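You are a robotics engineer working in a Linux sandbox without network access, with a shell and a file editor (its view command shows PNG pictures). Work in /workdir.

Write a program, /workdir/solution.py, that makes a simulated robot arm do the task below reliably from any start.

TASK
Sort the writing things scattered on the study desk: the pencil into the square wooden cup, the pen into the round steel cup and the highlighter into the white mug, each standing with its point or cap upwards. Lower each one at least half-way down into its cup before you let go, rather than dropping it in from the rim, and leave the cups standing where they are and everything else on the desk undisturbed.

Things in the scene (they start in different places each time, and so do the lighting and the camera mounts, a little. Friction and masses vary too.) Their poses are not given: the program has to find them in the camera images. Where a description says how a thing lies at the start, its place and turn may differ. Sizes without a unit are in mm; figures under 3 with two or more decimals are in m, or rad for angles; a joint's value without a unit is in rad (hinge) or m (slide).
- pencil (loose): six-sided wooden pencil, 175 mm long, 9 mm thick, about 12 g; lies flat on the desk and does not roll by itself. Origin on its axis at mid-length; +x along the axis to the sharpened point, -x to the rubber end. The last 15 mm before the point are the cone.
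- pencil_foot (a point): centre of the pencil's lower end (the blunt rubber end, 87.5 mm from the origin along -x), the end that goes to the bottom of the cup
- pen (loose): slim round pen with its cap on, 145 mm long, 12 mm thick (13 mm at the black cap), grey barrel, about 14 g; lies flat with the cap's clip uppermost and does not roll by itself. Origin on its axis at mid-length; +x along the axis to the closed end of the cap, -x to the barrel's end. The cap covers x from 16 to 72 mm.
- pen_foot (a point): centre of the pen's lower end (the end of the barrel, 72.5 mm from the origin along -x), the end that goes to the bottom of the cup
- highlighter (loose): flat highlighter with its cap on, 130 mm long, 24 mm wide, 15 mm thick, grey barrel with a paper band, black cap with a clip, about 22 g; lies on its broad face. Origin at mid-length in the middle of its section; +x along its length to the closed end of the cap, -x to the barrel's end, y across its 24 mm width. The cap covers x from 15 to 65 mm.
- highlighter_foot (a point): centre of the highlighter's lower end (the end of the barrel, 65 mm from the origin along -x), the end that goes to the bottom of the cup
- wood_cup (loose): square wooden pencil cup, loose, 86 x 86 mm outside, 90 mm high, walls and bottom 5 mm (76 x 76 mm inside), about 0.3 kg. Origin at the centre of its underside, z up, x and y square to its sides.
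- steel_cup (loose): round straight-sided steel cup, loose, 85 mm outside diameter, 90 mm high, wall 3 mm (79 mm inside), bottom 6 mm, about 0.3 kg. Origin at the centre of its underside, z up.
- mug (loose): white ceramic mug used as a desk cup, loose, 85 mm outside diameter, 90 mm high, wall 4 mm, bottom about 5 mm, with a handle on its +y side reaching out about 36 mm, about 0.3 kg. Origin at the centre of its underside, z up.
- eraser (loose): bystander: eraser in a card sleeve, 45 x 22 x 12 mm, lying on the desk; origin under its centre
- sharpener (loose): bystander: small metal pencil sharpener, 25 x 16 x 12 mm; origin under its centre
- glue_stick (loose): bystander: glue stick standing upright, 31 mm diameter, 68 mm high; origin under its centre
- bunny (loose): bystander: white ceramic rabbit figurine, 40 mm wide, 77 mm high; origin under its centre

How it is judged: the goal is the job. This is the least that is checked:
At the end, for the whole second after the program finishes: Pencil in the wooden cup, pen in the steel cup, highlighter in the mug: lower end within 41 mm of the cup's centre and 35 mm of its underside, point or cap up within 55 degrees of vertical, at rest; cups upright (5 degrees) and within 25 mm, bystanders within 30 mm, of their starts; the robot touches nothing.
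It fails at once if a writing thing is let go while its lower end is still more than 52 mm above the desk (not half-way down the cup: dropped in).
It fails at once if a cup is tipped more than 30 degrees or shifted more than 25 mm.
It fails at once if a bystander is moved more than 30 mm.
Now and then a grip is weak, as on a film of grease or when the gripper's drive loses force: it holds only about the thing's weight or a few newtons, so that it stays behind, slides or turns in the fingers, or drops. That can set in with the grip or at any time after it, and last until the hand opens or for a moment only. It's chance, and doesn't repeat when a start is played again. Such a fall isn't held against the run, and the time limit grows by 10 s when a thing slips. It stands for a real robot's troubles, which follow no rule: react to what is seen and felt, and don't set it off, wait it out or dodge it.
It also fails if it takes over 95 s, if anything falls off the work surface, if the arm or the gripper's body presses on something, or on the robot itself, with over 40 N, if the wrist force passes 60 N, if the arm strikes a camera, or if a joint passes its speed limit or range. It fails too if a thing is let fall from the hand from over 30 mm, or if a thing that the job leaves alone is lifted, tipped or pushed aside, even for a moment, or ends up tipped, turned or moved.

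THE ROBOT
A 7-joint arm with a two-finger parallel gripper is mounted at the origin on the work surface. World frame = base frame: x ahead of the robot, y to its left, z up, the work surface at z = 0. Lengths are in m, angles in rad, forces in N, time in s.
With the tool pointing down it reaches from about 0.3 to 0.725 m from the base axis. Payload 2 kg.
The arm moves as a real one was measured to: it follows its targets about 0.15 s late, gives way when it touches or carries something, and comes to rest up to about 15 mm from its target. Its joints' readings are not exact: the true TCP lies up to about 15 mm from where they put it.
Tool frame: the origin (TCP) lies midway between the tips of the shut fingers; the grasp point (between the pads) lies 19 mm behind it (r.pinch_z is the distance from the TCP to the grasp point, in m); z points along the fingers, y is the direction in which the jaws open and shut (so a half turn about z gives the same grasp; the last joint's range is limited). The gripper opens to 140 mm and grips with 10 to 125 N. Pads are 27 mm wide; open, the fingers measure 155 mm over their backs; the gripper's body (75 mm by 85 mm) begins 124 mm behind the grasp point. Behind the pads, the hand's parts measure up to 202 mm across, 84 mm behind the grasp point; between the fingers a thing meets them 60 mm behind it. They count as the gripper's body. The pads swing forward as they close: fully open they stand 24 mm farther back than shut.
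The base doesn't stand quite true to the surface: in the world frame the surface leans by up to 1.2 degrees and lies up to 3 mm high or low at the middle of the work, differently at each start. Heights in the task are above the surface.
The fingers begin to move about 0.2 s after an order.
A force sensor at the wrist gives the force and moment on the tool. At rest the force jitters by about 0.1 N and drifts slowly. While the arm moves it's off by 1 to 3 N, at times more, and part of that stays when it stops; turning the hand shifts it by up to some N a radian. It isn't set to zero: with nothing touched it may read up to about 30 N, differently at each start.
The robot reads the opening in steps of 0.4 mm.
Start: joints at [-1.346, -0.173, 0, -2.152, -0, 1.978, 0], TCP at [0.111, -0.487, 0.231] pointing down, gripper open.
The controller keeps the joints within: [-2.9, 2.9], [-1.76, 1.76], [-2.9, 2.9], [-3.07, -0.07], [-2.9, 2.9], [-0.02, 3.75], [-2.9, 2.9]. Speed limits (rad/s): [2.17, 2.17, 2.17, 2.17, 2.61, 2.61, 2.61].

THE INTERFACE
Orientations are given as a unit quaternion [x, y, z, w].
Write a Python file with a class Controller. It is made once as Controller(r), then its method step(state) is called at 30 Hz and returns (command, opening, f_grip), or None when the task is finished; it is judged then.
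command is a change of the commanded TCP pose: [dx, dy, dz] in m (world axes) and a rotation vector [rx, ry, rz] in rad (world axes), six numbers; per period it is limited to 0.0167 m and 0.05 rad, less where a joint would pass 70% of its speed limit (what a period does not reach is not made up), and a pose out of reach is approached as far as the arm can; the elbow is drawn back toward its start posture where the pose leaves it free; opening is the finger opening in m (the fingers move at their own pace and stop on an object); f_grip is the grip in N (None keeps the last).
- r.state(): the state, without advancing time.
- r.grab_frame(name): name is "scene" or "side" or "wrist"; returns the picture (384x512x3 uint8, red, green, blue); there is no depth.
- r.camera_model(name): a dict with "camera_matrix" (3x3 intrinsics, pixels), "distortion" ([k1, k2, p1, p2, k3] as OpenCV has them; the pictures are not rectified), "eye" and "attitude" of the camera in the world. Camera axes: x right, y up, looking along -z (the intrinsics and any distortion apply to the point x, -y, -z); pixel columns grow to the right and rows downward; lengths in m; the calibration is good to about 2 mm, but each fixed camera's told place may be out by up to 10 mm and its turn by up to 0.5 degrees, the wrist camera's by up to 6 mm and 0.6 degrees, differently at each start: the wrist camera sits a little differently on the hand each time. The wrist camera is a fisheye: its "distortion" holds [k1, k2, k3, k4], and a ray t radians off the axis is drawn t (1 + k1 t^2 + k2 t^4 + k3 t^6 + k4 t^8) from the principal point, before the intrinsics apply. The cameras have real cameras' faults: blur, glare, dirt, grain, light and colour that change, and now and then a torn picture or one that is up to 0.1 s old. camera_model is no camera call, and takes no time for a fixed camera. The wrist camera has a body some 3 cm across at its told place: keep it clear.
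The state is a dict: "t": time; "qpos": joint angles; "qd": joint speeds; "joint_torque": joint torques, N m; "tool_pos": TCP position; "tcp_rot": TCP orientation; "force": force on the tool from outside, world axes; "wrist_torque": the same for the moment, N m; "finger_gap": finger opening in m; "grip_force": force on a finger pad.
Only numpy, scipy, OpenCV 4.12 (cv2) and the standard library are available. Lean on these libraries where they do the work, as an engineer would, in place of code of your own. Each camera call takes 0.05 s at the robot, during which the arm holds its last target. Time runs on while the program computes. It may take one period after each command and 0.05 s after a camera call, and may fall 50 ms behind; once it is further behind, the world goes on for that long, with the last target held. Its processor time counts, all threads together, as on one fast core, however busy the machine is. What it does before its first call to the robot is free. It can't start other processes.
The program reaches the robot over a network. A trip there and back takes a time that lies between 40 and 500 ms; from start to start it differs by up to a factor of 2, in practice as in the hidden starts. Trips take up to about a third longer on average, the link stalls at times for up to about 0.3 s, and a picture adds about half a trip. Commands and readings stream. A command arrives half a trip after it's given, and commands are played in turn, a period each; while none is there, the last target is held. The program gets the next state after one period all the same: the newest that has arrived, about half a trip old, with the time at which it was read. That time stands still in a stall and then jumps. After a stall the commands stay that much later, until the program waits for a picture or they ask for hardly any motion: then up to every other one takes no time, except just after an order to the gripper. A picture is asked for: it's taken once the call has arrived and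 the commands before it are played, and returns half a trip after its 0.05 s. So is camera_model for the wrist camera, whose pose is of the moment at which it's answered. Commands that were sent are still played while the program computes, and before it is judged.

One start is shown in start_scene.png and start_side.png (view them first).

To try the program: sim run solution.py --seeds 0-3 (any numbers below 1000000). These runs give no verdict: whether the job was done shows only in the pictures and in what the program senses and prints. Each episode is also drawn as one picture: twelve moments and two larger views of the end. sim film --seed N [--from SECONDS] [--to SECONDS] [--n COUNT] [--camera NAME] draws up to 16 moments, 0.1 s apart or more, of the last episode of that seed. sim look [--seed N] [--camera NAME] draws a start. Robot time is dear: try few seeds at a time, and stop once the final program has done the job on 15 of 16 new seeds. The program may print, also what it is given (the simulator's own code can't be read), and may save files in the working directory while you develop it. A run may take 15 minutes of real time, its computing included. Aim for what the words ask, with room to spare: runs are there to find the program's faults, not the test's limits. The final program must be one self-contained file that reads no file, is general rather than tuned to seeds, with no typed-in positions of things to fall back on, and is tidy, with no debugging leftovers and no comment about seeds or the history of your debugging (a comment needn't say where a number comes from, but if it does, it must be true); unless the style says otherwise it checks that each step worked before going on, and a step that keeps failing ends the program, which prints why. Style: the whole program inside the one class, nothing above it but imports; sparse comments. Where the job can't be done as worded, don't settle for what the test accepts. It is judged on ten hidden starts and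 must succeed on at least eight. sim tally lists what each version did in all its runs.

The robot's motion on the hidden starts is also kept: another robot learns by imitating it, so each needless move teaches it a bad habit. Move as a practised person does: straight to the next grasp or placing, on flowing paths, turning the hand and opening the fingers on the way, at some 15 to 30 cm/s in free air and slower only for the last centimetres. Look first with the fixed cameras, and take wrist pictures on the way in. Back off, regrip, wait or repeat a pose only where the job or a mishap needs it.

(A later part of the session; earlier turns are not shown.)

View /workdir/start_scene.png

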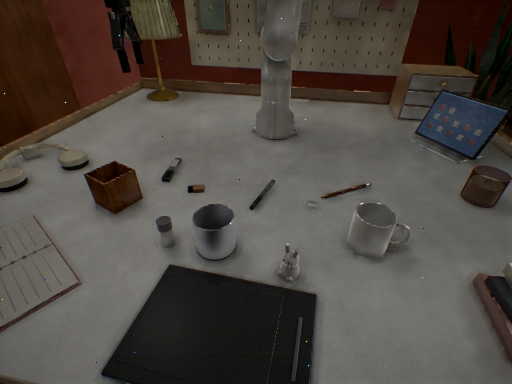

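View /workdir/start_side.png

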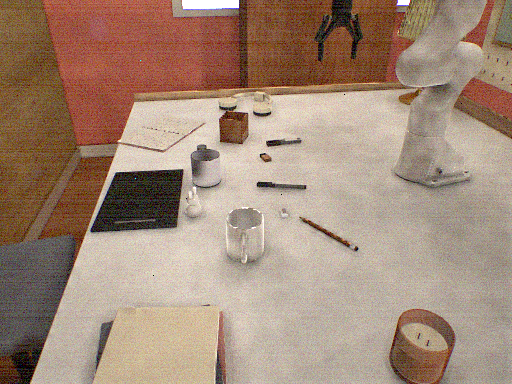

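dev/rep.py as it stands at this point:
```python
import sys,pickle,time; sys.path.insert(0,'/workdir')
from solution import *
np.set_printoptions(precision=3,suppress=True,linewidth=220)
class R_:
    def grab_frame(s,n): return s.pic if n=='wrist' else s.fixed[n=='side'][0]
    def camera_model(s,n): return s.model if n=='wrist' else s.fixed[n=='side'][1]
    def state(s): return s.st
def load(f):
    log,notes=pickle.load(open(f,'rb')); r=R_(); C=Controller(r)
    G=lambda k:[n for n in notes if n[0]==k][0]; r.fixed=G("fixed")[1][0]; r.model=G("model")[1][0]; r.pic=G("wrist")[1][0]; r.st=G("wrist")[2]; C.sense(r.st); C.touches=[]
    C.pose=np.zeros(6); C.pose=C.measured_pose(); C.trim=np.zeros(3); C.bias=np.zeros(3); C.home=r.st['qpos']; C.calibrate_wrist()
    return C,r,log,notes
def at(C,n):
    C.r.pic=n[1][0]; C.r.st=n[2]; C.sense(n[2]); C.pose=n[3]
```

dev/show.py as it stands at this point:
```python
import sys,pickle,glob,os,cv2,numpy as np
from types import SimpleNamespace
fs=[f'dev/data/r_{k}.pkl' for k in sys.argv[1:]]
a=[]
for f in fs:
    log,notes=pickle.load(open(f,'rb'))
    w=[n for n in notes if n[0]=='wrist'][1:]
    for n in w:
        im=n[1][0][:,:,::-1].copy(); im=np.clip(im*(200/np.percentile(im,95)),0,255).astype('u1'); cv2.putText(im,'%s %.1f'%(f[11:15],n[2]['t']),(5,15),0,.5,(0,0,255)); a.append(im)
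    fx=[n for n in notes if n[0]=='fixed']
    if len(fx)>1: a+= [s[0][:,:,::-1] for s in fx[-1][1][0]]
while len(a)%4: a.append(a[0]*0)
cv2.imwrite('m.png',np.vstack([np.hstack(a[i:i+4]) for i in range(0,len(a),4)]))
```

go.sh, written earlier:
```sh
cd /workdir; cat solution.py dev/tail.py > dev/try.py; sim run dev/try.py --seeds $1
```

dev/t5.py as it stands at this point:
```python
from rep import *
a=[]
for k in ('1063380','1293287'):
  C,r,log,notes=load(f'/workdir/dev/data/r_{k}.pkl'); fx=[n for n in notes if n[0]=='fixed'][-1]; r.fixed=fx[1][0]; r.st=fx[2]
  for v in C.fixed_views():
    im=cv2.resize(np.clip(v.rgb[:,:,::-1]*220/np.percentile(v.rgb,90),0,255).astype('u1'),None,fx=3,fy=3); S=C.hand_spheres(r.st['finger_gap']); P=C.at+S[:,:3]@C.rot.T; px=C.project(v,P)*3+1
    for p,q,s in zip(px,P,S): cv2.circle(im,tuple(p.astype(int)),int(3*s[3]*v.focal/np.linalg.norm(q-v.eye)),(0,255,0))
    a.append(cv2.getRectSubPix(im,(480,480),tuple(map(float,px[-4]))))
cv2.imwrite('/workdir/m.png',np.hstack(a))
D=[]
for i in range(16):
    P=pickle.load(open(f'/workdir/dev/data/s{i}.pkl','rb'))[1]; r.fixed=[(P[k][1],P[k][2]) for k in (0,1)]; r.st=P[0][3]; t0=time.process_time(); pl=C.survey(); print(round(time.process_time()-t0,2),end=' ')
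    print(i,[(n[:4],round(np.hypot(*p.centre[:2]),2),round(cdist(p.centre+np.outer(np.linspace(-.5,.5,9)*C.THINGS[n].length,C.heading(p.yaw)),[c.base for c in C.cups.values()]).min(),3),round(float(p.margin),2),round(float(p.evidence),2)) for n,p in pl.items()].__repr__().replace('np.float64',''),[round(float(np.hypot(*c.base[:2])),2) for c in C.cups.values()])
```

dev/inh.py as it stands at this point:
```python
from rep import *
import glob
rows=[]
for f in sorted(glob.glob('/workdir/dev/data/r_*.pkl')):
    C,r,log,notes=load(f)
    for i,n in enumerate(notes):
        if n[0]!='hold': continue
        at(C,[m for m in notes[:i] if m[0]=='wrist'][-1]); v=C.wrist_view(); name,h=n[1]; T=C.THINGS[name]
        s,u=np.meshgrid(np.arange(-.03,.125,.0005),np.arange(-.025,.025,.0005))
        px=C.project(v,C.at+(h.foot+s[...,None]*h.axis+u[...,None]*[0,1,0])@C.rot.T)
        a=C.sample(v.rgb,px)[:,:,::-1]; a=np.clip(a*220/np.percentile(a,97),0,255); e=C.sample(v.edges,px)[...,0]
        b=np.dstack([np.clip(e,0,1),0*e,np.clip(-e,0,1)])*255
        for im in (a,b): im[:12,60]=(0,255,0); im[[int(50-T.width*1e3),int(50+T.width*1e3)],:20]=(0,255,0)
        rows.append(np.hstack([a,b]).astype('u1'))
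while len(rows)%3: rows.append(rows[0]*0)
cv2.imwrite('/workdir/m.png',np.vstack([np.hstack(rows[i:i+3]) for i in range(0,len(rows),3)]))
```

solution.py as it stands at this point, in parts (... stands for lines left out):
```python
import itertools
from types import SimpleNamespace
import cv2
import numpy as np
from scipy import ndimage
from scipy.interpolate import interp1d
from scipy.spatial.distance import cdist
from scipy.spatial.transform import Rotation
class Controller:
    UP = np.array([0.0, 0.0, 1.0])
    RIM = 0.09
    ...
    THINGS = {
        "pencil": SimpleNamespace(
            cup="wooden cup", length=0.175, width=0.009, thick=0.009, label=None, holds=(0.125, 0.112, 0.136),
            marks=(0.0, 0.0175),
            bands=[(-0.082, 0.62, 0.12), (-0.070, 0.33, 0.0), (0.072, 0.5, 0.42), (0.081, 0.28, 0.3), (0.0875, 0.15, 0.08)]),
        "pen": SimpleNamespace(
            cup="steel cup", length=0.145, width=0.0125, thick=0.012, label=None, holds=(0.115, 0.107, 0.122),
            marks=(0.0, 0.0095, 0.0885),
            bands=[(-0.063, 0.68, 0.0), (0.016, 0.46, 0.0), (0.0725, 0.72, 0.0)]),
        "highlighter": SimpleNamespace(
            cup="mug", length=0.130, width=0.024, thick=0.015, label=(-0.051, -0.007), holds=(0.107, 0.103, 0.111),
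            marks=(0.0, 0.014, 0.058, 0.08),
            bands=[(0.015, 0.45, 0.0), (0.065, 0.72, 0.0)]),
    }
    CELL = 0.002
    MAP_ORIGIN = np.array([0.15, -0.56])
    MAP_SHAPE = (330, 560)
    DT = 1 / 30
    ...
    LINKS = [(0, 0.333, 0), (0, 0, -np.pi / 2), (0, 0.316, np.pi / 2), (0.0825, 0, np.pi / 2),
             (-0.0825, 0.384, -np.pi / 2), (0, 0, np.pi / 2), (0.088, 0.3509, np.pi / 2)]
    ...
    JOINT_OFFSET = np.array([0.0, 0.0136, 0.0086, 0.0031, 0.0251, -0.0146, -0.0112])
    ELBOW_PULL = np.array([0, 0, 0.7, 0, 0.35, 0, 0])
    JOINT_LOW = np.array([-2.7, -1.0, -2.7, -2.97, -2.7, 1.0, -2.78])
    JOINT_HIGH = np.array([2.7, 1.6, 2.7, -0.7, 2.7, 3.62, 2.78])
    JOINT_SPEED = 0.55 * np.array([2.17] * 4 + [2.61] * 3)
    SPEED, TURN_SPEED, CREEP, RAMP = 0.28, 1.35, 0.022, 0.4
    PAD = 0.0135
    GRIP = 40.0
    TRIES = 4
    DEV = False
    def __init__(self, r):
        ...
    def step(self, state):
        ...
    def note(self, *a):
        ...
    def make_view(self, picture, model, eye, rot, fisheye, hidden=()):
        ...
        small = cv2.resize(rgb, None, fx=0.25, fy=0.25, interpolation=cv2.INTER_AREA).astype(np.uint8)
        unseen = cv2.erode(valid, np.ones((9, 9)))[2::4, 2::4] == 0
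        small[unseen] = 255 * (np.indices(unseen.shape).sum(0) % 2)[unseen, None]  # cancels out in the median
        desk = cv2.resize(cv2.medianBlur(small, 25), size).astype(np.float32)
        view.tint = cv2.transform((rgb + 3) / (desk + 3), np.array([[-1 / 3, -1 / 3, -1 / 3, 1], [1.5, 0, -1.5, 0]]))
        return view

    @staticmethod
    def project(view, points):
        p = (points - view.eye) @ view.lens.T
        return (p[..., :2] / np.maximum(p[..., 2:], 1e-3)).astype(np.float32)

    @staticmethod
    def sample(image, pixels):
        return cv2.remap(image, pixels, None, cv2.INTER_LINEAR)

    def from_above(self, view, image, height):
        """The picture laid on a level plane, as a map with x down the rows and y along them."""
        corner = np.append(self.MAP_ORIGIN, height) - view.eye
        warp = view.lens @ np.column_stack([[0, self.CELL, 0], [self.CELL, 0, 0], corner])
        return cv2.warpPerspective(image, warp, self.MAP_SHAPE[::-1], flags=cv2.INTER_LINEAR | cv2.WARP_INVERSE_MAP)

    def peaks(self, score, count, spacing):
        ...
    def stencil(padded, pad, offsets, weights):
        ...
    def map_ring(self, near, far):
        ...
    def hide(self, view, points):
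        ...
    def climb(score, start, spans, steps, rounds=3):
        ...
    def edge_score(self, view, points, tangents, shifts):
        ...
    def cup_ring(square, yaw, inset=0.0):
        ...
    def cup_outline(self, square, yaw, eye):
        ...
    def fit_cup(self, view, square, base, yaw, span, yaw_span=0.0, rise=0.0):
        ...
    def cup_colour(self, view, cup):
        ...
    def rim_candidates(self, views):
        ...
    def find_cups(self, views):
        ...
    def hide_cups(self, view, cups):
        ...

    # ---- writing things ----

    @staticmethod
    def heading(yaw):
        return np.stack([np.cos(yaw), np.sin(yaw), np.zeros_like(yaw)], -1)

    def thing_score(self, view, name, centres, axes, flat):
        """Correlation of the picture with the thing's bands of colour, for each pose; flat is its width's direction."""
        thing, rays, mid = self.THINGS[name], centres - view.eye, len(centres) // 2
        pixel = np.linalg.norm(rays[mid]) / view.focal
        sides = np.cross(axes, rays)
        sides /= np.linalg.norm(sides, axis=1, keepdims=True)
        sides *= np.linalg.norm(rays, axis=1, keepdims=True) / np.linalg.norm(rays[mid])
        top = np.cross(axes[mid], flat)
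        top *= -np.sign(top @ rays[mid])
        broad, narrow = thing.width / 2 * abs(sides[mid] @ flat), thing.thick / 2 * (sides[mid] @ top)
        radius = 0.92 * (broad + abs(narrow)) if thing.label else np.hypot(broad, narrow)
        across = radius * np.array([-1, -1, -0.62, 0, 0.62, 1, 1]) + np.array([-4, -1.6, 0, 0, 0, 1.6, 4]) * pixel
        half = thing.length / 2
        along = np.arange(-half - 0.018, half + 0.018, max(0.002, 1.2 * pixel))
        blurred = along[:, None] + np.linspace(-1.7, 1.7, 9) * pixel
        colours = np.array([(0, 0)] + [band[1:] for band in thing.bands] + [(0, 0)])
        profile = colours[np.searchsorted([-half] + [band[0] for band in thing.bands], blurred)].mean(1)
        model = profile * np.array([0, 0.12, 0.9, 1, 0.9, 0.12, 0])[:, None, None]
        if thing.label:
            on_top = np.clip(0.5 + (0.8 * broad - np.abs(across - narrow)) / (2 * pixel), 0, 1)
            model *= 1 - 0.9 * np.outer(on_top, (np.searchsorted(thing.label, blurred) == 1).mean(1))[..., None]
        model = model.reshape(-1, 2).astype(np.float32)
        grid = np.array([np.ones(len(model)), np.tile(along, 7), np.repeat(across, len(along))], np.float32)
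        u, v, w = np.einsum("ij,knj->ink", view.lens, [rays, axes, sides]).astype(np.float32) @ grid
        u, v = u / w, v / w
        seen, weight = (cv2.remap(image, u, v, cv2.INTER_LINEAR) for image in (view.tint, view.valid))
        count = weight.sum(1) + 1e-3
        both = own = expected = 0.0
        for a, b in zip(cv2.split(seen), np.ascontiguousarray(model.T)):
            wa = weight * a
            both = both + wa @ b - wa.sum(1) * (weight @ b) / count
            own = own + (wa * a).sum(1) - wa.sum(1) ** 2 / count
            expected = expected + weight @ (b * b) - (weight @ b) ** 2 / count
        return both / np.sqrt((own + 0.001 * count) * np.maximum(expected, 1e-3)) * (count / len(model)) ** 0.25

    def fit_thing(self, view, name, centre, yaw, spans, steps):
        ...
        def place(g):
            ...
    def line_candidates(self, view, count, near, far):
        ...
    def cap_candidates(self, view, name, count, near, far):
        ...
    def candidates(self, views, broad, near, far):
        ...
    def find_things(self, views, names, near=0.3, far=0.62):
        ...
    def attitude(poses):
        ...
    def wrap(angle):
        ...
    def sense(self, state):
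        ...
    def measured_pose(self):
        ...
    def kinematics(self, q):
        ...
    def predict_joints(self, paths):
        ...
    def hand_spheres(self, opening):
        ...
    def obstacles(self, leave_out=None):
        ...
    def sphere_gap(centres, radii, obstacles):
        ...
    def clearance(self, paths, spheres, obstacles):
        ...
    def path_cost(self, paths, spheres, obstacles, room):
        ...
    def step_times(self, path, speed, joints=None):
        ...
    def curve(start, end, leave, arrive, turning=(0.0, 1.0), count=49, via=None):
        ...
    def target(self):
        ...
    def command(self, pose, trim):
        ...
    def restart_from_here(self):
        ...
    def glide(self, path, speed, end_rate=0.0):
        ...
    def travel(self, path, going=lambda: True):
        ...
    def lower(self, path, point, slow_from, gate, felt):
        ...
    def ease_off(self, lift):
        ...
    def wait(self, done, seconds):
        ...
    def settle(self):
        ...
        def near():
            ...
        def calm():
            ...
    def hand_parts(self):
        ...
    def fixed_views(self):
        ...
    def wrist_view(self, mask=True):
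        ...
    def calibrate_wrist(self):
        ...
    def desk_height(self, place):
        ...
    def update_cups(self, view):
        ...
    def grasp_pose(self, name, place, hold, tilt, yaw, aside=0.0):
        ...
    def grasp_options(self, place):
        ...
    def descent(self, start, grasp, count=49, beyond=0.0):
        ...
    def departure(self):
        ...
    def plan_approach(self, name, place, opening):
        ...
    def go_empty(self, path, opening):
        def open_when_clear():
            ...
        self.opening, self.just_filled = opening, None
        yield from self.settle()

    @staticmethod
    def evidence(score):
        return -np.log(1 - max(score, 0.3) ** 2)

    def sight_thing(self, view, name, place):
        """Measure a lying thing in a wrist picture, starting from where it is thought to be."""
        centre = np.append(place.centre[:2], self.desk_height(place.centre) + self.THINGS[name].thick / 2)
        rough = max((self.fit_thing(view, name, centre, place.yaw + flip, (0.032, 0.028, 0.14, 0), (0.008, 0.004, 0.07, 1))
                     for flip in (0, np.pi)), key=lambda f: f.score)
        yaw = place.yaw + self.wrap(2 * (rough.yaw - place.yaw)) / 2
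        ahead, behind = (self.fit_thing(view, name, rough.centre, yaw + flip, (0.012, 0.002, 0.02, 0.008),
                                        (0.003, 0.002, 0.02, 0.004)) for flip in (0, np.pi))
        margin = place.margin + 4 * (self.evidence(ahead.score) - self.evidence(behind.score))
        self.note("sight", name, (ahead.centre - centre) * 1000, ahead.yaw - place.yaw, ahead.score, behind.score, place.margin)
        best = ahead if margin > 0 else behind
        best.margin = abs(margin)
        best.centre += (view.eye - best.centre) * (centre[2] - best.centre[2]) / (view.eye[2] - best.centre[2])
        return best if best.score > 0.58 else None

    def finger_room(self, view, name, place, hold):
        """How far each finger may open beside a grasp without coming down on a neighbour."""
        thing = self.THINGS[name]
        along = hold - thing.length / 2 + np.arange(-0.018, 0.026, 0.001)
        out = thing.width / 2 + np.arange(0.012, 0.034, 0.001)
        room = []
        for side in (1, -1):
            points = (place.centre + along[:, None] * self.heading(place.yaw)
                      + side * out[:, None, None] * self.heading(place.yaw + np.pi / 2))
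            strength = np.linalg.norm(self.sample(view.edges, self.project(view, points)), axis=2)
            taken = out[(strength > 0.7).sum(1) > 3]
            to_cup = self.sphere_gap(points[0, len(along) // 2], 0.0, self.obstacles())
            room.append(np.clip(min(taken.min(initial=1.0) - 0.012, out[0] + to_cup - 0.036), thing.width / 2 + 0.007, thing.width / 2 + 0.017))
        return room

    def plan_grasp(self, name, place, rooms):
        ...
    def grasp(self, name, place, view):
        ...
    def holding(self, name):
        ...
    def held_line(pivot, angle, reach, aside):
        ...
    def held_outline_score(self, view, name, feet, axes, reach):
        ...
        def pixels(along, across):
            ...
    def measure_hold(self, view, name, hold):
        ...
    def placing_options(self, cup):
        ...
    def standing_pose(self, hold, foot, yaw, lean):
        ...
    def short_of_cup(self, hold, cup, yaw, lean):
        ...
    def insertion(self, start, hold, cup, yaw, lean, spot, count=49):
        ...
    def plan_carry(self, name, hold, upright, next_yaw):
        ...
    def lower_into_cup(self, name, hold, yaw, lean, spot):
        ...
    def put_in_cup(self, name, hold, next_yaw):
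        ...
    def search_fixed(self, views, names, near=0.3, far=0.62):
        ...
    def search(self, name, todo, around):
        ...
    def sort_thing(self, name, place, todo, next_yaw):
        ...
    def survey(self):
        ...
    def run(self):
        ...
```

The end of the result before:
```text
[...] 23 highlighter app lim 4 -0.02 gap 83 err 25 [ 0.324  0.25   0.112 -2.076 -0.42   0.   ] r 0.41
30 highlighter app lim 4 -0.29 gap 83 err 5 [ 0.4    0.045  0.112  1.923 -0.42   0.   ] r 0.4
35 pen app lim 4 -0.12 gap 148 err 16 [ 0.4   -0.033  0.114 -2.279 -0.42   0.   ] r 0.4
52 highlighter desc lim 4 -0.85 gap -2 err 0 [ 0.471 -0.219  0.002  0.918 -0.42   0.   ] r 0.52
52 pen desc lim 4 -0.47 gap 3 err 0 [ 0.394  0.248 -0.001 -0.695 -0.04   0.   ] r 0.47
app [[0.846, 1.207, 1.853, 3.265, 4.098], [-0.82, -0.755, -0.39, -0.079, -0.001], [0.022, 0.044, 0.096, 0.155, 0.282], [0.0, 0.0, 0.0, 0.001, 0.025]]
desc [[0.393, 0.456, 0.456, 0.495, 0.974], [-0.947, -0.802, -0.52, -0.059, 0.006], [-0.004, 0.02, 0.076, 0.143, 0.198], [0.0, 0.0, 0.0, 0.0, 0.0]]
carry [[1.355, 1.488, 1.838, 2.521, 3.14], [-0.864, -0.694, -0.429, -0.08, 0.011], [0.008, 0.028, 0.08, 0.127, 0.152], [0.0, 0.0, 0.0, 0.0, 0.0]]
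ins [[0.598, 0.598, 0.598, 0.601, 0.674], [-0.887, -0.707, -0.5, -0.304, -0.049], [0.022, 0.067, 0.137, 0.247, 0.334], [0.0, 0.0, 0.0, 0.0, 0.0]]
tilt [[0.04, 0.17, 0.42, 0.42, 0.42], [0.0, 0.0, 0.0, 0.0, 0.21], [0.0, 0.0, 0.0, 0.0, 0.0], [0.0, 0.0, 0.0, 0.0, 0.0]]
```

```bash
cd /workdir; rm dev/data/r_1[12]*.pkl; mv dev/data/r_1063380.pkl dev/data/old1.pkl; sed -i 's#r_1063380#old1#' dev/plan.py; bash dev/go.sh 3-6 | cut -c1-200
```

```text
seed 3: ran (44.06 s, 1.72 s of it while the program computed)
  peaks (forces smoothed over 0.04 s; joint_speed as a share of its limit): {'wrist_N': 12.98, 'joint_speed': 0.58}
  printed:
    1.4 approach ['highlighter', ([ 0.401, -0.139, 0.114, 1.304, -0.42 , 0.  ]), 2.474]
    4.5 sight ['highlighter', ([-10.463, -4.852,  4.5 ]), 0.0, 0.796, 0.051, 1.371]
    4.5 cup ['wooden cup', ([-3.75, 3. , 0. ]), 0.755, 0.06]
    4.5 grasp [[0.107, 0.42, 1.304], [0.019, 0.029], 0.476]
    7.0 touch [True, ([-0.138, 0.347, -7.732, 17.263, 1.124, 29.33 ])]
    7.6 closed [21.712, 40.993, ([ 4.401, -1.242, -5.966, 11.584, -3.783, 16.756])]
    7.6 carry [([ 0.565, -0.054, 0.238, 0.71 , 0.887, 0.  ]), [0.18, None], 3.752]
    10.0 cup ['mug', ([-2.25, 0.75, 0. ]), 0.559, 0.0]
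    10.0 held ['highlighter', ([ 0.05 , 0.005, -0.003]), 3.833]
    10.6 held2 [([-0.05 , 0.005, -0.003]), 0.78]
    10.6 held2 [([-0.7 , 0.025, 0.003]), 0.351]
    10.6 held3 [([ 0.05 , 0.005, -0.003]), 6.309]
    12.8 bottom [True, ([7.59 , 1.084, 8.93 ]), ([-1.227, -0.02 , 2.048]), 0.022]
    13.3 approach ['pencil', ([ 0.472, -0.042, 0.109, -1.466, -0.04 , 0.  ]), 6.868]
    17.4 sight ['pencil', ([-2.289, 1.799, 11.5 ]), 0.009, 0.922, 0.876, 0.527]
    17.4 grasp [[0.112, 0.17, -1.457], [0.022, 0.022], 2.277]
    19.5 touch [True, ([ 0.82 , -2.345, -0.819,  3.475, -9.127, -20.99 ])]
    20.1 closed [5.888, 42.537, ([ 4.927, -3.529, -0.326,  7.635,  4.595, -11.148])]
    20.1 carry [([ 0.543, -0.297, 0.233, -1.691, 0.985, 0.  ]), [0.18, None], 4.359]
    22.6 cup ['wooden cup', ([ 0.75, -6. , 0. ]), 0.644, 0.0]
    22.6 held ['pencil', ([0.  , 0.003, 0.  ]), 3.775]
    23.1 held2 [([0.05 , 0.033, 0.  ]), 0.341]
    23.1 held2 [([-0.95 , 0.025, 0.006]), 0.373]
    23.1 held3 [([0.05, 0. , 0. ]), 3.862]
    25.6 bottom [True, ([ 4.065, -3.615, 6.043]), ([ 2.006, 0.484, -2.829]), 0.006]
    26.0 approach ['pen', ([ 0.385, 0.188, 0.114, -1.038, -0.42 , 0.  ]), 2.426]
    28.9 sight ['pen', ([ -4.496, -10.121, 11.5 ]), 0.054, 0.803, 0.691, 1.345]
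    28.9 cup ['steel cup', ([3. , 4.5, 0. ]), 0.677, 0.0]
    28.9 grasp [[0.115, 0.42, -0.985], [0.023, 0.023], 0.462]
    31.2 touch [True, ([ 2.18 ,  1.304, -2.099, -10.342,  1.465, -27.907])]
    31.9 closed [8.464, 39.639, ([ 4.445,  2.845, -0.925, -4.344, -2.049, -16.209])]
    31.9 carry [([ 0.585, 0.269, 0.244, -0.371, 0.889, 0.  ]), [0.18, None], 3.361]
    34.2 cup ['steel cup', ([-2.25, -1.5 , 0. ]), 0.745, 0.0]
    34.2 held ['pen', ([0.05 , 0.005, 0.  ]), 3.025]
    34.7 held2 [([-0.05, 0.01, 0. ]), 0.729]
    34.7 held2 [([0.  , 0.033, 0.  ]), 0.352]
    34.7 held3 [([0.  , 0.008, 0.  ]), 5.182]
    37.2 bottom [True, ([5.661, 1.626, 5.253]), ([ 1.286, 0.611, -2.21 ]), 0.008]
    done at 38.9
    key 1183841
seed 4: ran (41.5 s, 2.1 s of it while the program computed)
  peaks (forces smoothed over 0.04 s; joint_speed as a share of its limit): {'wrist_N': 11.83, 'joint_speed': 0.59}
  printed:
    1.6 approach ['pen', ([ 0.389, -0.227, 0.114, 0.882, -0.42 , 0.  ]), 2.163]
    4.5 sight ['pen', ([19.346, 10.097, 4.  ]), -0.021, 0.835, 0.724, 0.787]
    4.5 grasp [[0.115, 0.42, 0.86], [0.023, 0.013], 0.42]
    6.3 touch [True, ([ 1.427, -1.176, 3.265, 17.11 , 0.815, 34.009])]
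    6.9 closed [8.464, 36.216, ([ 3.667, -2.924, 4.223, 13.763, -3.391, 22.586])]
    6.9 carry [([ 0.52 , -0.316, 0.246, 0.785, 0.887, 0.  ]), [0.18, None], 3.115]
    9.1 cup ['steel cup', ([14.25, 5.25, 0. ]), 0.679, 0.0]
    9.1 held ['pen', ([-0.05, 0. , 0. ]), 2.693]
    9.5 held2 [([0.15 , 0.022, 0.  ]), 0.709]
    9.5 held2 [([-1.65 , -0.01 , -0.009]), 0.198]
    9.5 held3 [([ 0.  , -0.003, 0.  ]), 4.435]
    11.8 bottom [True, ([ 4.378, -0.227, 7.747]), ([-1.7 , 0.366, 2.419]), 0.008]
    12.3 approach ['pencil', ([ 0.492, 0.062, 0.114, 0.96 , -0.42 , 0.  ]), 1.945]
    14.8 sight ['pencil', ([16.348, 8.784, 8.5 ]), 0.011, 0.848, 0.778, 0.403]
    14.8 cup ['wooden cup', ([9. , 4.5, 0. ]), 0.694, 0.0]
    14.8 grasp [[0.112, 0.42, 0.971], [0.022, 0.022], 0.752]
    17.1 touch [True, ([ 2.185, -1.498, -0.464, -5.259, -8.805, 7.48 ])]
    17.7 closed [5.52, 40.458, ([ 1.675,  1.552,  1.65 , -7.773, -13.452,  4.062])]
    17.7 carry [([ 0.611, -0.069, 0.241, 0.639, 0.717, 0.  ]), [0.26, None], 3.775]
    20.0 cup ['wooden cup', ([ 2.25, -2.25, 0. ]), 0.675, 0.0]
    20.0 held ['pencil', ([0., 0., 0.]), 3.125]
    20.4 held2 [([ 0.15 , 0.03 , -0.003]), 0.831]
    20.4 held2 [([-0.15, -0.01, 0. ]), 0.336]
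    20.4 held3 [([0., 0., 0.]), 5.712]
    23.1 bottom [True, ([3.872, 1.705, 3.087]), ([-0.903, 0.162, 2.004]), 0.006]
    23.5 approach ['highlighter', ([ 0.449, 0.409, 0.114, 0.75 , -0.42 , 0.  ]), 2.922]
    26.8 sight ['highlighter', ([19.185, -2.691, 7.  ]), 0.076, 0.704, 0.143, 1.31]
    26.8 cup ['mug', ([6. , 2.25, 0. ]), 0.566, 0.0]
    26.8 grasp [[0.107, 0.42, 0.827], [0.029, 0.023], 0.494]
    29.5 touch [True, ([ -0.1 ,  0.293, -0.521, -14.215, -10.898, -13.348])]
    30.1 closed [21.712, 41.444, ([ -1.651,  6.1 ,  1.088, -10.806, -5.614, -0.155])]
    30.1 carry [([0.522, 0.224, 0.241, 1.209, 0.885, 0.  ]), [0.26, None], 3.742]
    32.8 cup ['mug', ([ 4.5 , -3.75, 0. ]), 0.607, 0.0]
    32.8 held ['highlighter', ([0.  , 0.  , 0.003]), 4.488]
    33.2 held2 [([ 0.  , -0.005, 0.003]), 0.788]
    33.2 held2 [([0.  , 0.  , 0.003]), 0.681]
    33.2 held3 [([0.  , 0.  , 0.003]), 8.814]
    35.4 bottom [True, ([0.862, 4.133, 6.582]), ([-1.1 , -1.132, 0.793]), 0.022]
    done at 37.1
    key 1464227
seed 5: ran (44.72 s, 1.33 s of it while the program computed)
  peaks (forces smoothed over 0.04 s; joint_speed as a share of its limit): {'wrist_N': 24.79, 'joint_speed': 0.58}
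  printed:
    1.3 approach ['pencil', ([ 0.399, -0.336, 0.114, -1.056, -0.42 , 0.  ]), 1.657]
    3.7 sight ['pencil', ([ -6.384, -21.852,  3.  ]), 0.0, 0.678, 0.636, 0.523]
    3.7 cup ['steel cup', ([ -6. , -13.5,  0. ]), 0.779, 0.0]
    3.7 grasp [[0.125, 0.42, -1.056], [0.022, 0.022], 0.433]
    6.4 touch [True, ([ 1.049, -0.804, -8.736, -14.01 , -10.231, -20.525])]
    7.0 closed [6.624, 27.357, ([ 5.105,  1.01 , -7.752, -10.376, -9.581, -10.879])]
    7.0 carry [([ 0.57 , 0.236, 0.251, -0.592, 0.721, 0.  ]), [0.18, None], 5.008]
    10.6 cup ['wooden cup', ([2.25, 5.25, 0. ]), 0.661, -0.06]
    10.6 held ['pencil', ([0.05, 0. , 0. ]), 3.642]
    11.2 held2 [([0.05 , 0.008, 0.  ]), 0.809]
    11.2 held2 [([0.  , 0.003, 0.  ]), 0.746]
    11.2 held3 [([0.05, 0. , 0. ]), 8.257]
    13.8 bottom [True, ([ 3.556, -0.675, 2.389]), ([ 1.207, 0.321, -2.315]), 0.005]
    14.2 approach ['highlighter', ([ 0.344, 0.2 , 0.114, -1.501, -0.42 , 0.  ]), 1.87]
    16.7 sight ['highlighter', ([-2.428, -0.194, 9.5 ]), 0.08, 0.693, 0.21, 3.514]
    16.7 grasp [[0.107, 0.42, -1.421], [0.029, 0.019], 0.463]
    19.5 touch [True, ([ -3.184, -2.375,  0.612, -9.637,  2.874, -25.333])]
    20.1 closed [21.712, 40.671, ([ 0.713,  0.701,  2.817, -4.045, -4.311, -14.45 ])]
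    20.1 carry [([ 0.624, 0.049, 0.236, -0.725, 0.886, 0.  ]), [0.18, None], 4.04]
    22.8 cup ['mug', ([3., 0., 0.]), 0.495, 0.0]
    22.8 held ['highlighter', ([ 0.05 , 0.003, -0.003]), 3.527]
    23.3 held2 [([-0.05 , 0.025, -0.003]), 0.79]
    23.3 held2 [([-0.05 , 0.005, -0.003]), 0.634]
    23.3 held3 [([ 0.  , 0.005, -0.003]), 7.094]
    25.8 bottom [True, ([4.135, 0.035, 2.603]), ([ 1.312, 0.403, -2.242]), 0.022]
    26.3 approach ['pen', ([ 0.354, -0.076, 0.11 , -2.566, -0.17 , 0.  ]), 3.69]
    29.3 sight ['pen', ([-3.21 , -4.982, 11.5 ]), 0.007, 0.931, 0.819, 1.924]
    29.3 cup ['steel cup', ([-1.5 , -0.75, 0. ]), 0.79, 0.0]
    29.3 grasp [[0.115, 0.17, -2.558], [0.023, 0.023], 1.908]
    31.4 touch [True, ([ 2.347, -0.565, -0.972, -9.96 , 20.028, -20.078])]
    32.1 closed [8.464, 41.249, ([ 6.14 ,  2.317,  0.97 , -0.259,  5.212, -15.312])]
    32.1 carry [([ 0.518, -0.195, 0.233, -1.429, 1.146, 0.  ]), [0.18, None], 3.5]
    34.8 cup ['steel cup', ([ 3. , -2.25, 0. ]), 0.601, 0.0]
    34.8 held ['pen', ([0.  , 0.003, 0.  ]), 3.364]
    35.4 held2 [([0. , 0.01, 0. ]), 0.474]
    35.4 held2 [([-0.25, -0.01, 0. ]), 0.393]
    35.4 held3 [([0.  , 0.003, 0.  ]), 4.033]
    37.9 bottom [True, ([ 4.331, -2.44 , 7.941]), ([ 2.563, 0.294, -3.415]), 0.008]
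    done at 39.8
    key 1087794
seed 6: ran (45.24 s, 1.79 s of it while the program computed)
  peaks (forces smoothed over 0.04 s; joint_speed as a share of its limit): {'wrist_N': 8.14, 'joint_speed': 0.6}
  printed:
    1.5 approach ['pencil', ([ 0.459, -0.328, 0.114, -0.733, -0.42 , 0.  ]), 1.873]
    4.0 sight ['pencil', ([ 1.975, -1.778, 11.5 ]), -0.015, 0.796, 0.779, 0.831]
    4.0 grasp [[0.125, 0.42, -0.748], [0.022, 0.022], 0.479]
    6.2 touch [True, ([ 1.331, -0.806, -0.235, -4.917, -8.755, -12.718])]
    6.8 closed [5.52, 42.17, ([ 5.837, -0.423,  1.043, -10.329, -4.01 , -8.387])]
    6.8 carry [([ 0.594, -0.337, 0.254, -1.437, 0.727, 0.  ]), [0.26, None], 4.123]
    9.5 cup ['wooden cup', ([-0.75, 4.5 , 0. ]), 0.591, 0.0]
    9.5 held ['pencil', ([0.05, 0. , 0. ]), 3.042]
    10.1 held2 [([ 0.05 , -0.003, 0.  ]), 0.576]
    10.1 held2 [([-1.05 , 0.03 , 0.009]), 0.247]
    10.1 held3 [([0.05, 0. , 0. ]), 4.435]
    12.8 bottom [True, ([ 2.794, -5.592, 1.523]), ([ 1.105, 0.165, -2.125]), 0.006]
    13.4 approach ['pen', ([ 0.552, -0.113, 0.114, -0.925, -0.42 , 0.  ]), 1.909]
    16.0 sight ['pen', ([ 2.18 , -2.506, 11.5 ]), -0.019, 0.8, 0.81, 0.33]
    16.0 cup ['steel cup', ([2.25, 3.75, 0. ]), 0.823, 0.0]
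    16.0 grasp [[0.115, 0.42, -0.944], [0.023, 0.023], 0.458]
    18.5 touch [True, ([ 3.489, -0.377, -1.13 , -0.198, -1.967, -18.731])]
    19.2 closed [8.464, 40.296, ([ 6.796,  0.791,  0.685,  0.801, -0.279, -12.26 ])]
    19.2 carry [([ 0.598, 0.013, 0.249, -0.781, 0.891, 0.  ]), [0.26, None], 4.003]
    21.8 cup ['steel cup', ([-3. , -0.75, 0. ]), 0.595, 0.0]
    21.8 held ['pen', ([-0.05, 0. , 0. ]), 2.428]
    22.4 held2 [([-0.05, 0. , 0. ]), 0.892]
    22.4 held2 [([-0.05 , 0.003, 0.  ]), 0.423]
    22.4 held3 [([-0.05, 0. , 0. ]), 6.304]
    24.8 bottom [True, ([ 2.932, -0.904, 5.824]), ([ 1.415, 0.349, -2.378]), 0.008]
    25.3 approach ['highlighter', ([ 0.358, 0.411, 0.114, 1.902, -0.42 , 0.  ]), 3.428]
    29.3 sight ['highlighter', ([ 5.48 , 4.235, 11.5 ]), 0.097, 0.734, 0.245, 0.832]
    29.3 cup ['mug', ([7.5 , 0.75, 0. ]), 0.553, 0.0]
    29.3 grasp [[0.107, 0.42, 2.0], [0.029, 0.029], 0.462]
    31.1 touch [True, ([-0.231, 1.378, 1.963, 3.164, 0.894, 26.461])]
    31.8 closed [21.712, 40.835, ([ 4.133, 3.193, 4.516, 0.677, 2.392, 16.717])]
    31.8 carry [([0.539, 0.287, 0.238, 1.557, 0.893, 0.  ]), [0.26, None], 3.465]
    34.5 cup ['mug', ([-3., 0., 0.]), 0.448, 0.0]
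    34.5 held ['highlighter', ([0.05 , 0.003, 0.  ]), 3.547]
    35.0 held2 [([0.  , 0.013, 0.  ]), 0.818]
    35.0 held2 [([0.  , 0.003, 0.  ]), 0.713]
    35.0 held3 [([0.  , 0.005, 0.  ]), 8.076]
    37.6 bottom [True, ([2.332, 2.556, 3.377]), ([-1.311, 0.074, 2.467]), 0.022]
    done at 39.4
    key 1221262
seed 3 drawn, picture: /workdir/pics/film_29_3.png
seed 4 drawn, picture: /workdir/pics/film_29_4.png
seed 5 drawn, picture: /workdir/pics/film_29_5.png
seed 6 drawn, picture: /workdir/pics/film_29_6.png
4 run
```

```bash
cd /workdir; cat > dev/top.py <<'E'
from rep import *
ims=[]
for k in sys.argv[1:]:
    C,r,log,notes=load(f'/workdir/dev/data/r_{k}.pkl'); n=[n for n in notes if n[0]=='top']
    if not n: continue
    n=n[0]; at(C,n); v=C.wrist_view(); u=C.project(v,n[4]+.05*C.UP)
    im=cv2.resize(cv2.getRectSubPix(v.rgb,(160,160),tuple(map(float,u))),None,fx=3,fy=3,interpolation=cv2.INTER_CUBIC)[:,:,::-1]
    im=(np.clip(im/np.percentile(im,80),0,1)**.6*255).astype('u1').copy(); cv2.putText(im,k,(5,15),0,.5,(255,0,0)); ims.append(im)
while len(ims)%4: ims.append(ims[0]*0)
cv2.imwrite('/workdir/t.png',np.vstack([np.hstack(ims[i:i+4]) for i in range(0,len(ims),4)]))
E
python3 dev/show.py 1221262 1087794; cd dev; python3 top.py 1183841 1464227 1087794 1221262
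```

View /workdir/t.png

View /workdir/m.png

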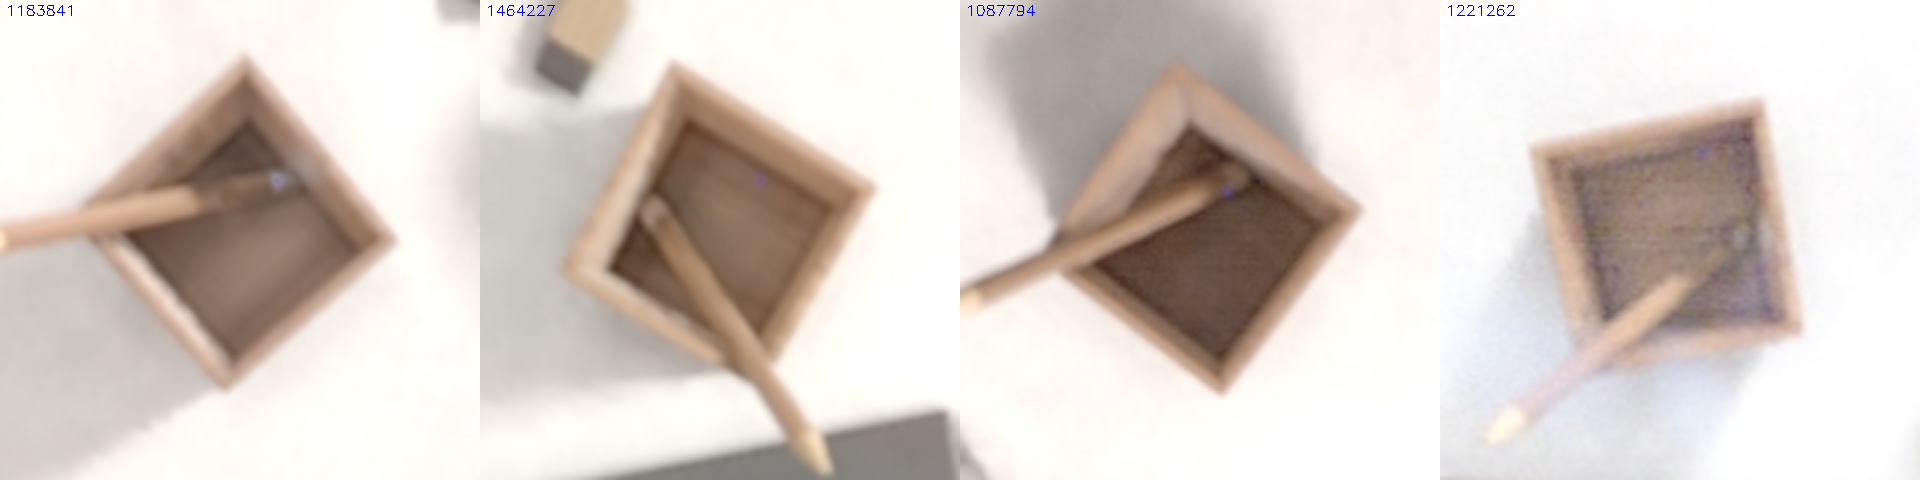

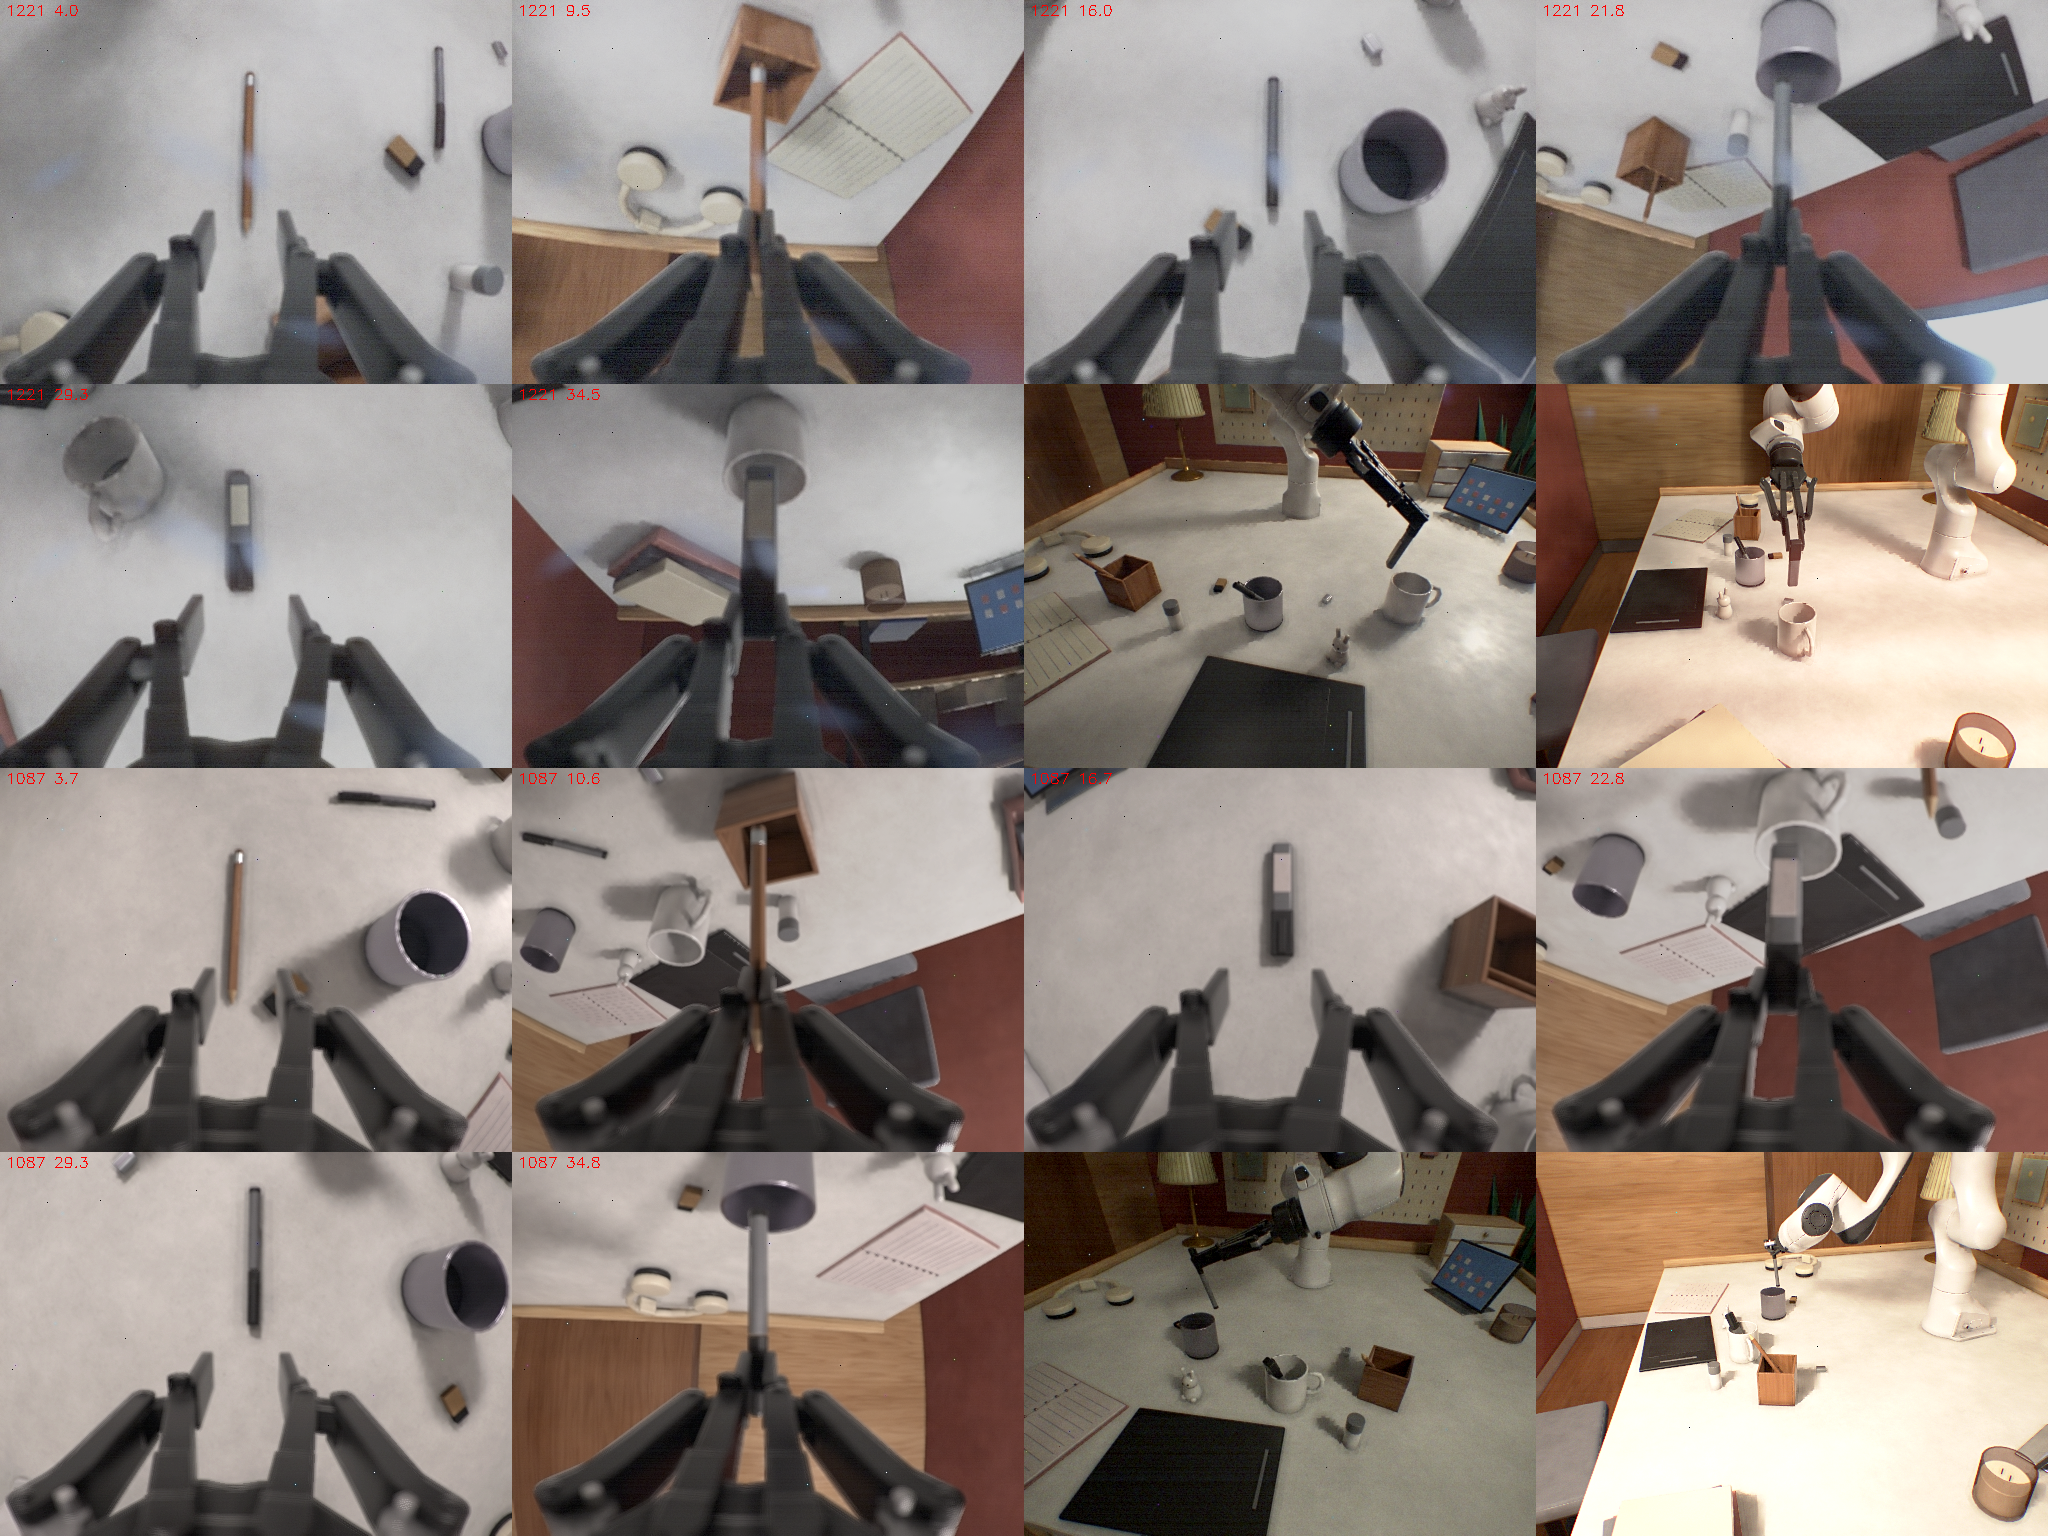

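```bash
cd /workdir; python3 - <<'E'
s=open('solution.py').read()
s=s.replace('''        blurred = along[:, None] + np.linspace(-1.7, 1.7, 9) * pixel
        colours = np.array([(0, 0)] + [band[1:] for band in thing.bands] + [(0, 0)])
        profile = colours[np.searchsorted([-half] + [band[0] for band in thing.bands], blurred)].mean(1)
        model = profile * np''','''        blurred = along[:, None] + np.linspace(-1.7, 1.7, 9) * pixel
        model = self.band_colours(thing, blurred).mean(1) * np''')
s=s.replace('''    def thing_score(''','''    @staticmethod
    def band_colours(thing, along):
        colours = np.array([(0, 0)] + [band[1:] for band in thing.bands] + [(0, 0)])
        return colours[np.searchsorted([-thing.length / 2] + [band[0] for band in thing.bands], along)]

    def thing_score(''')
a=s.index("    def sight_thing"); b=s.index("    def finger_room")
s=s[:a]+'''    def align_with_sides(self, view, name, centre, yaw):
        """Refine a lying thing's turn and sideways place by its long edges."""
        thing = self.THINGS[name]
        along = np.linspace(-0.42, 0.42, 24)[:, None] * thing.length
        lift = thing.thick / 2 * self.UP * bool(thing.label)

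        def score(grid):
            values = []
            for aside, turn in grid:
                axis, side = self.heading(yaw + turn), self.heading(yaw + turn + np.pi / 2)
                points = np.vstack([centre + lift + along * axis + (aside + k * thing.width / 2) * side for k in (1, -1)])
                values.append(self.edge_score(view, points, axis, np.zeros((1, 3)))[0] - 20 * abs(aside) - 0.3 * abs(turn))
            return np.array(values)

        (aside, turn), _ = self.climb(score, (0, 0), (0.003, 0.12), (0.0015, 0.03), 1)
        return centre + aside * self.heading(yaw + np.pi / 2), yaw + turn

    def step_match(self, view, name, centre, yaw):
        """Correlation of the steps in colour along a thing's middle; smooth glare and shade do not disturb it."""
        thing = self.THINGS[name]
        along = np.arange(-thing.length / 2 - 0.02, thing.length / 2 + 0.02, 0.001)
        across = np.linspace(-0.25, 0.25, 3)[:, None, None] * thing.width * self.heading(yaw + np.pi / 2)
        pixels = self.project(view, centre + along[:, None] * self.heading(yaw) + across)
        seen = ndimage.gaussian_filter1d(self.sample(view.tint, pixels).mean(0), 2.5, axis=0, order=1)
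        seen *= ndimage.minimum_filter1d(self.sample(view.valid, pixels).min(0), 11)[:, None]
        best = 0.0
        for scale in (0.97, 1.0, 1.03):
            model = self.band_colours(thing, along[9:-9] * scale)
            if thing.label:
                model[np.searchsorted(thing.label, along[9:-9] * scale) == 1] *= 0.1
            model = ndimage.gaussian_filter1d(model, 2.5, axis=0, order=1).astype(np.float32)
            best = max(best, cv2.matchTemplate(seen, model, cv2.TM_CCORR_NORMED).max())
        return best

    def sight_thing(self, view, name, place):
        """Measure a lying thing in a wrist picture, starting from where it is thought to be."""
        centre = np.append(place.centre[:2], self.desk_height(place.centre) + self.THINGS[name].thick / 2)
        ahead, behind = (self.fit_thing(view, name, centre, place.yaw + flip, (0.032, 0.028, 0.14, 0), (0.008, 0.004, 0.07, 1))
                         for flip in (0, np.pi))
        best = max(ahead, behind, key=lambda f: f.score)
        if best.score < 0.55:
            return None
        _, yaw = self.align_with_sides(view, name, best.centre, best.yaw)
        yaw = place.yaw + self.wrap(2 * (yaw - place.yaw)) / 2
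        steps = [self.step_match(view, name, best.centre, yaw + flip) for flip in (0, np.pi)]
        margin = place.margin + 3 * (self.evidence(ahead.score) - self.evidence(behind.score)) + 3 * (steps[0] - steps[1])
        best = ahead if margin > 0 else behind
        best.centre, best.yaw = self.align_with_sides(view, name, best.centre, yaw + np.pi * (margin <= 0))
        best.margin = abs(margin)
        self.note("sight", name, (best.centre - centre) * 1000, best.yaw - place.yaw, ahead.score, behind.score, steps, place.margin)
        return best

'''+s[b:]
open('solution.py','w').write(s)
E
cat > dev/t6.py <<'E'
from rep import *
import glob
ims=[]
for f in sorted(glob.glob('/workdir/dev/data/r_*.pkl')):
    C,r,log,notes=load(f); pl=C.survey(); C.note=lambda k,*a: print(a) if k=='sight' else 0
    for i,n in enumerate(notes):
        if n[0]!='sight': continue
        at(C,[m for m in notes[:i] if m[0]=='wrist'][-1]); v=C.wrist_view(); name=n[1][0]; t0=time.process_time(); p=C.sight_thing(v,name,pl[name]); T=C.THINGS[name]
        if p is None: continue
        s,u=np.meshgrid(np.arange(-.11,.11,.0005),np.arange(-.03,.03,.0005))
        a=C.sample(v.rgb,C.project(v,p.centre+s[...,None]*C.heading(p.yaw)+u[...,None]*C.heading(p.yaw+np.pi/2)))[:,:,::-1]; a=np.clip(a*220/np.percentile(a,90),0,255).astype('u1').copy()
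        cv2.rectangle(a,(int(220-T.length*1e3),int(60-T.width*1e3)),(int(220+T.length*1e3),int(60+T.width*1e3)),(0,255,0)); ims.append(a)
while len(ims)%4: ims.append(ims[0]*0)
cv2.imwrite('/workdir/m.png',np.vstack([np.hstack(ims[i:i+4]) for i in range(0,len(ims),4)]))
E
cd dev; python3 t6.py | sed 's/np.float[0-9]*//g; s/\(\.[0-9][0-9][0-9]\)[0-9]*/\1/g'
```

View /workdir/m.png

```text
('pencil', array([ -7.611, -21.578,   0.   ]), (0.044), (0.675), (0.637), [(0.724), (0.500)], (0.522))
('highlighter', array([-1.706,  2.884,  0.   ]), (-0.002), (0.675), (0.419), [(0.796), (0.453)], (3.514))
('pen', array([-1.155, -3.73 ,  0.   ]), (0.008), (0.918), (0.804), [(0.857), (0.756)], (1.924))
('highlighter', array([-11.293,  -6.248,   0.   ]), (0.0), (0.785), (0.491), [(0.800), (0.308)], (1.370))
('pencil', array([-2.904,  3.717,  0.   ]), (0.008), (0.911), (0.875), [(0.915), (0.354)], (0.526))
('pen', array([-8.705, -9.849,  0.   ]), (0.022), (0.789), (0.679), [(0.781), (0.711)], (1.345))
('pencil', array([-2.23 ,  2.007,  0.   ]), (-0.017), (0.759), (0.768), [(0.674), (0.434)], (0.830))
('pen', array([-0.602,  0.799,  0.   ]), (-0.011), (0.760), (0.777), [(0.747), (0.754)], (0.329))
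('highlighter', array([3.604, 1.062, 0.   ]), (0.044), (0.716), (0.391), [(0.799), (0.551)], (0.831))
('pen', array([18.076,  9.751,  0.   ]), (-0.026), (0.829), (0.715), [(0.924), (0.815)], (0.786))
('pencil', array([13.643,  5.103,  0.   ]), (-0.006), (0.832), (0.777), [(0.847), (0.280)], (0.403))
('highlighter', array([17.331, -4.011,  0.   ]), (0.078), (0.679), (0.295), [(0.845), (0.532)], (1.310))
```

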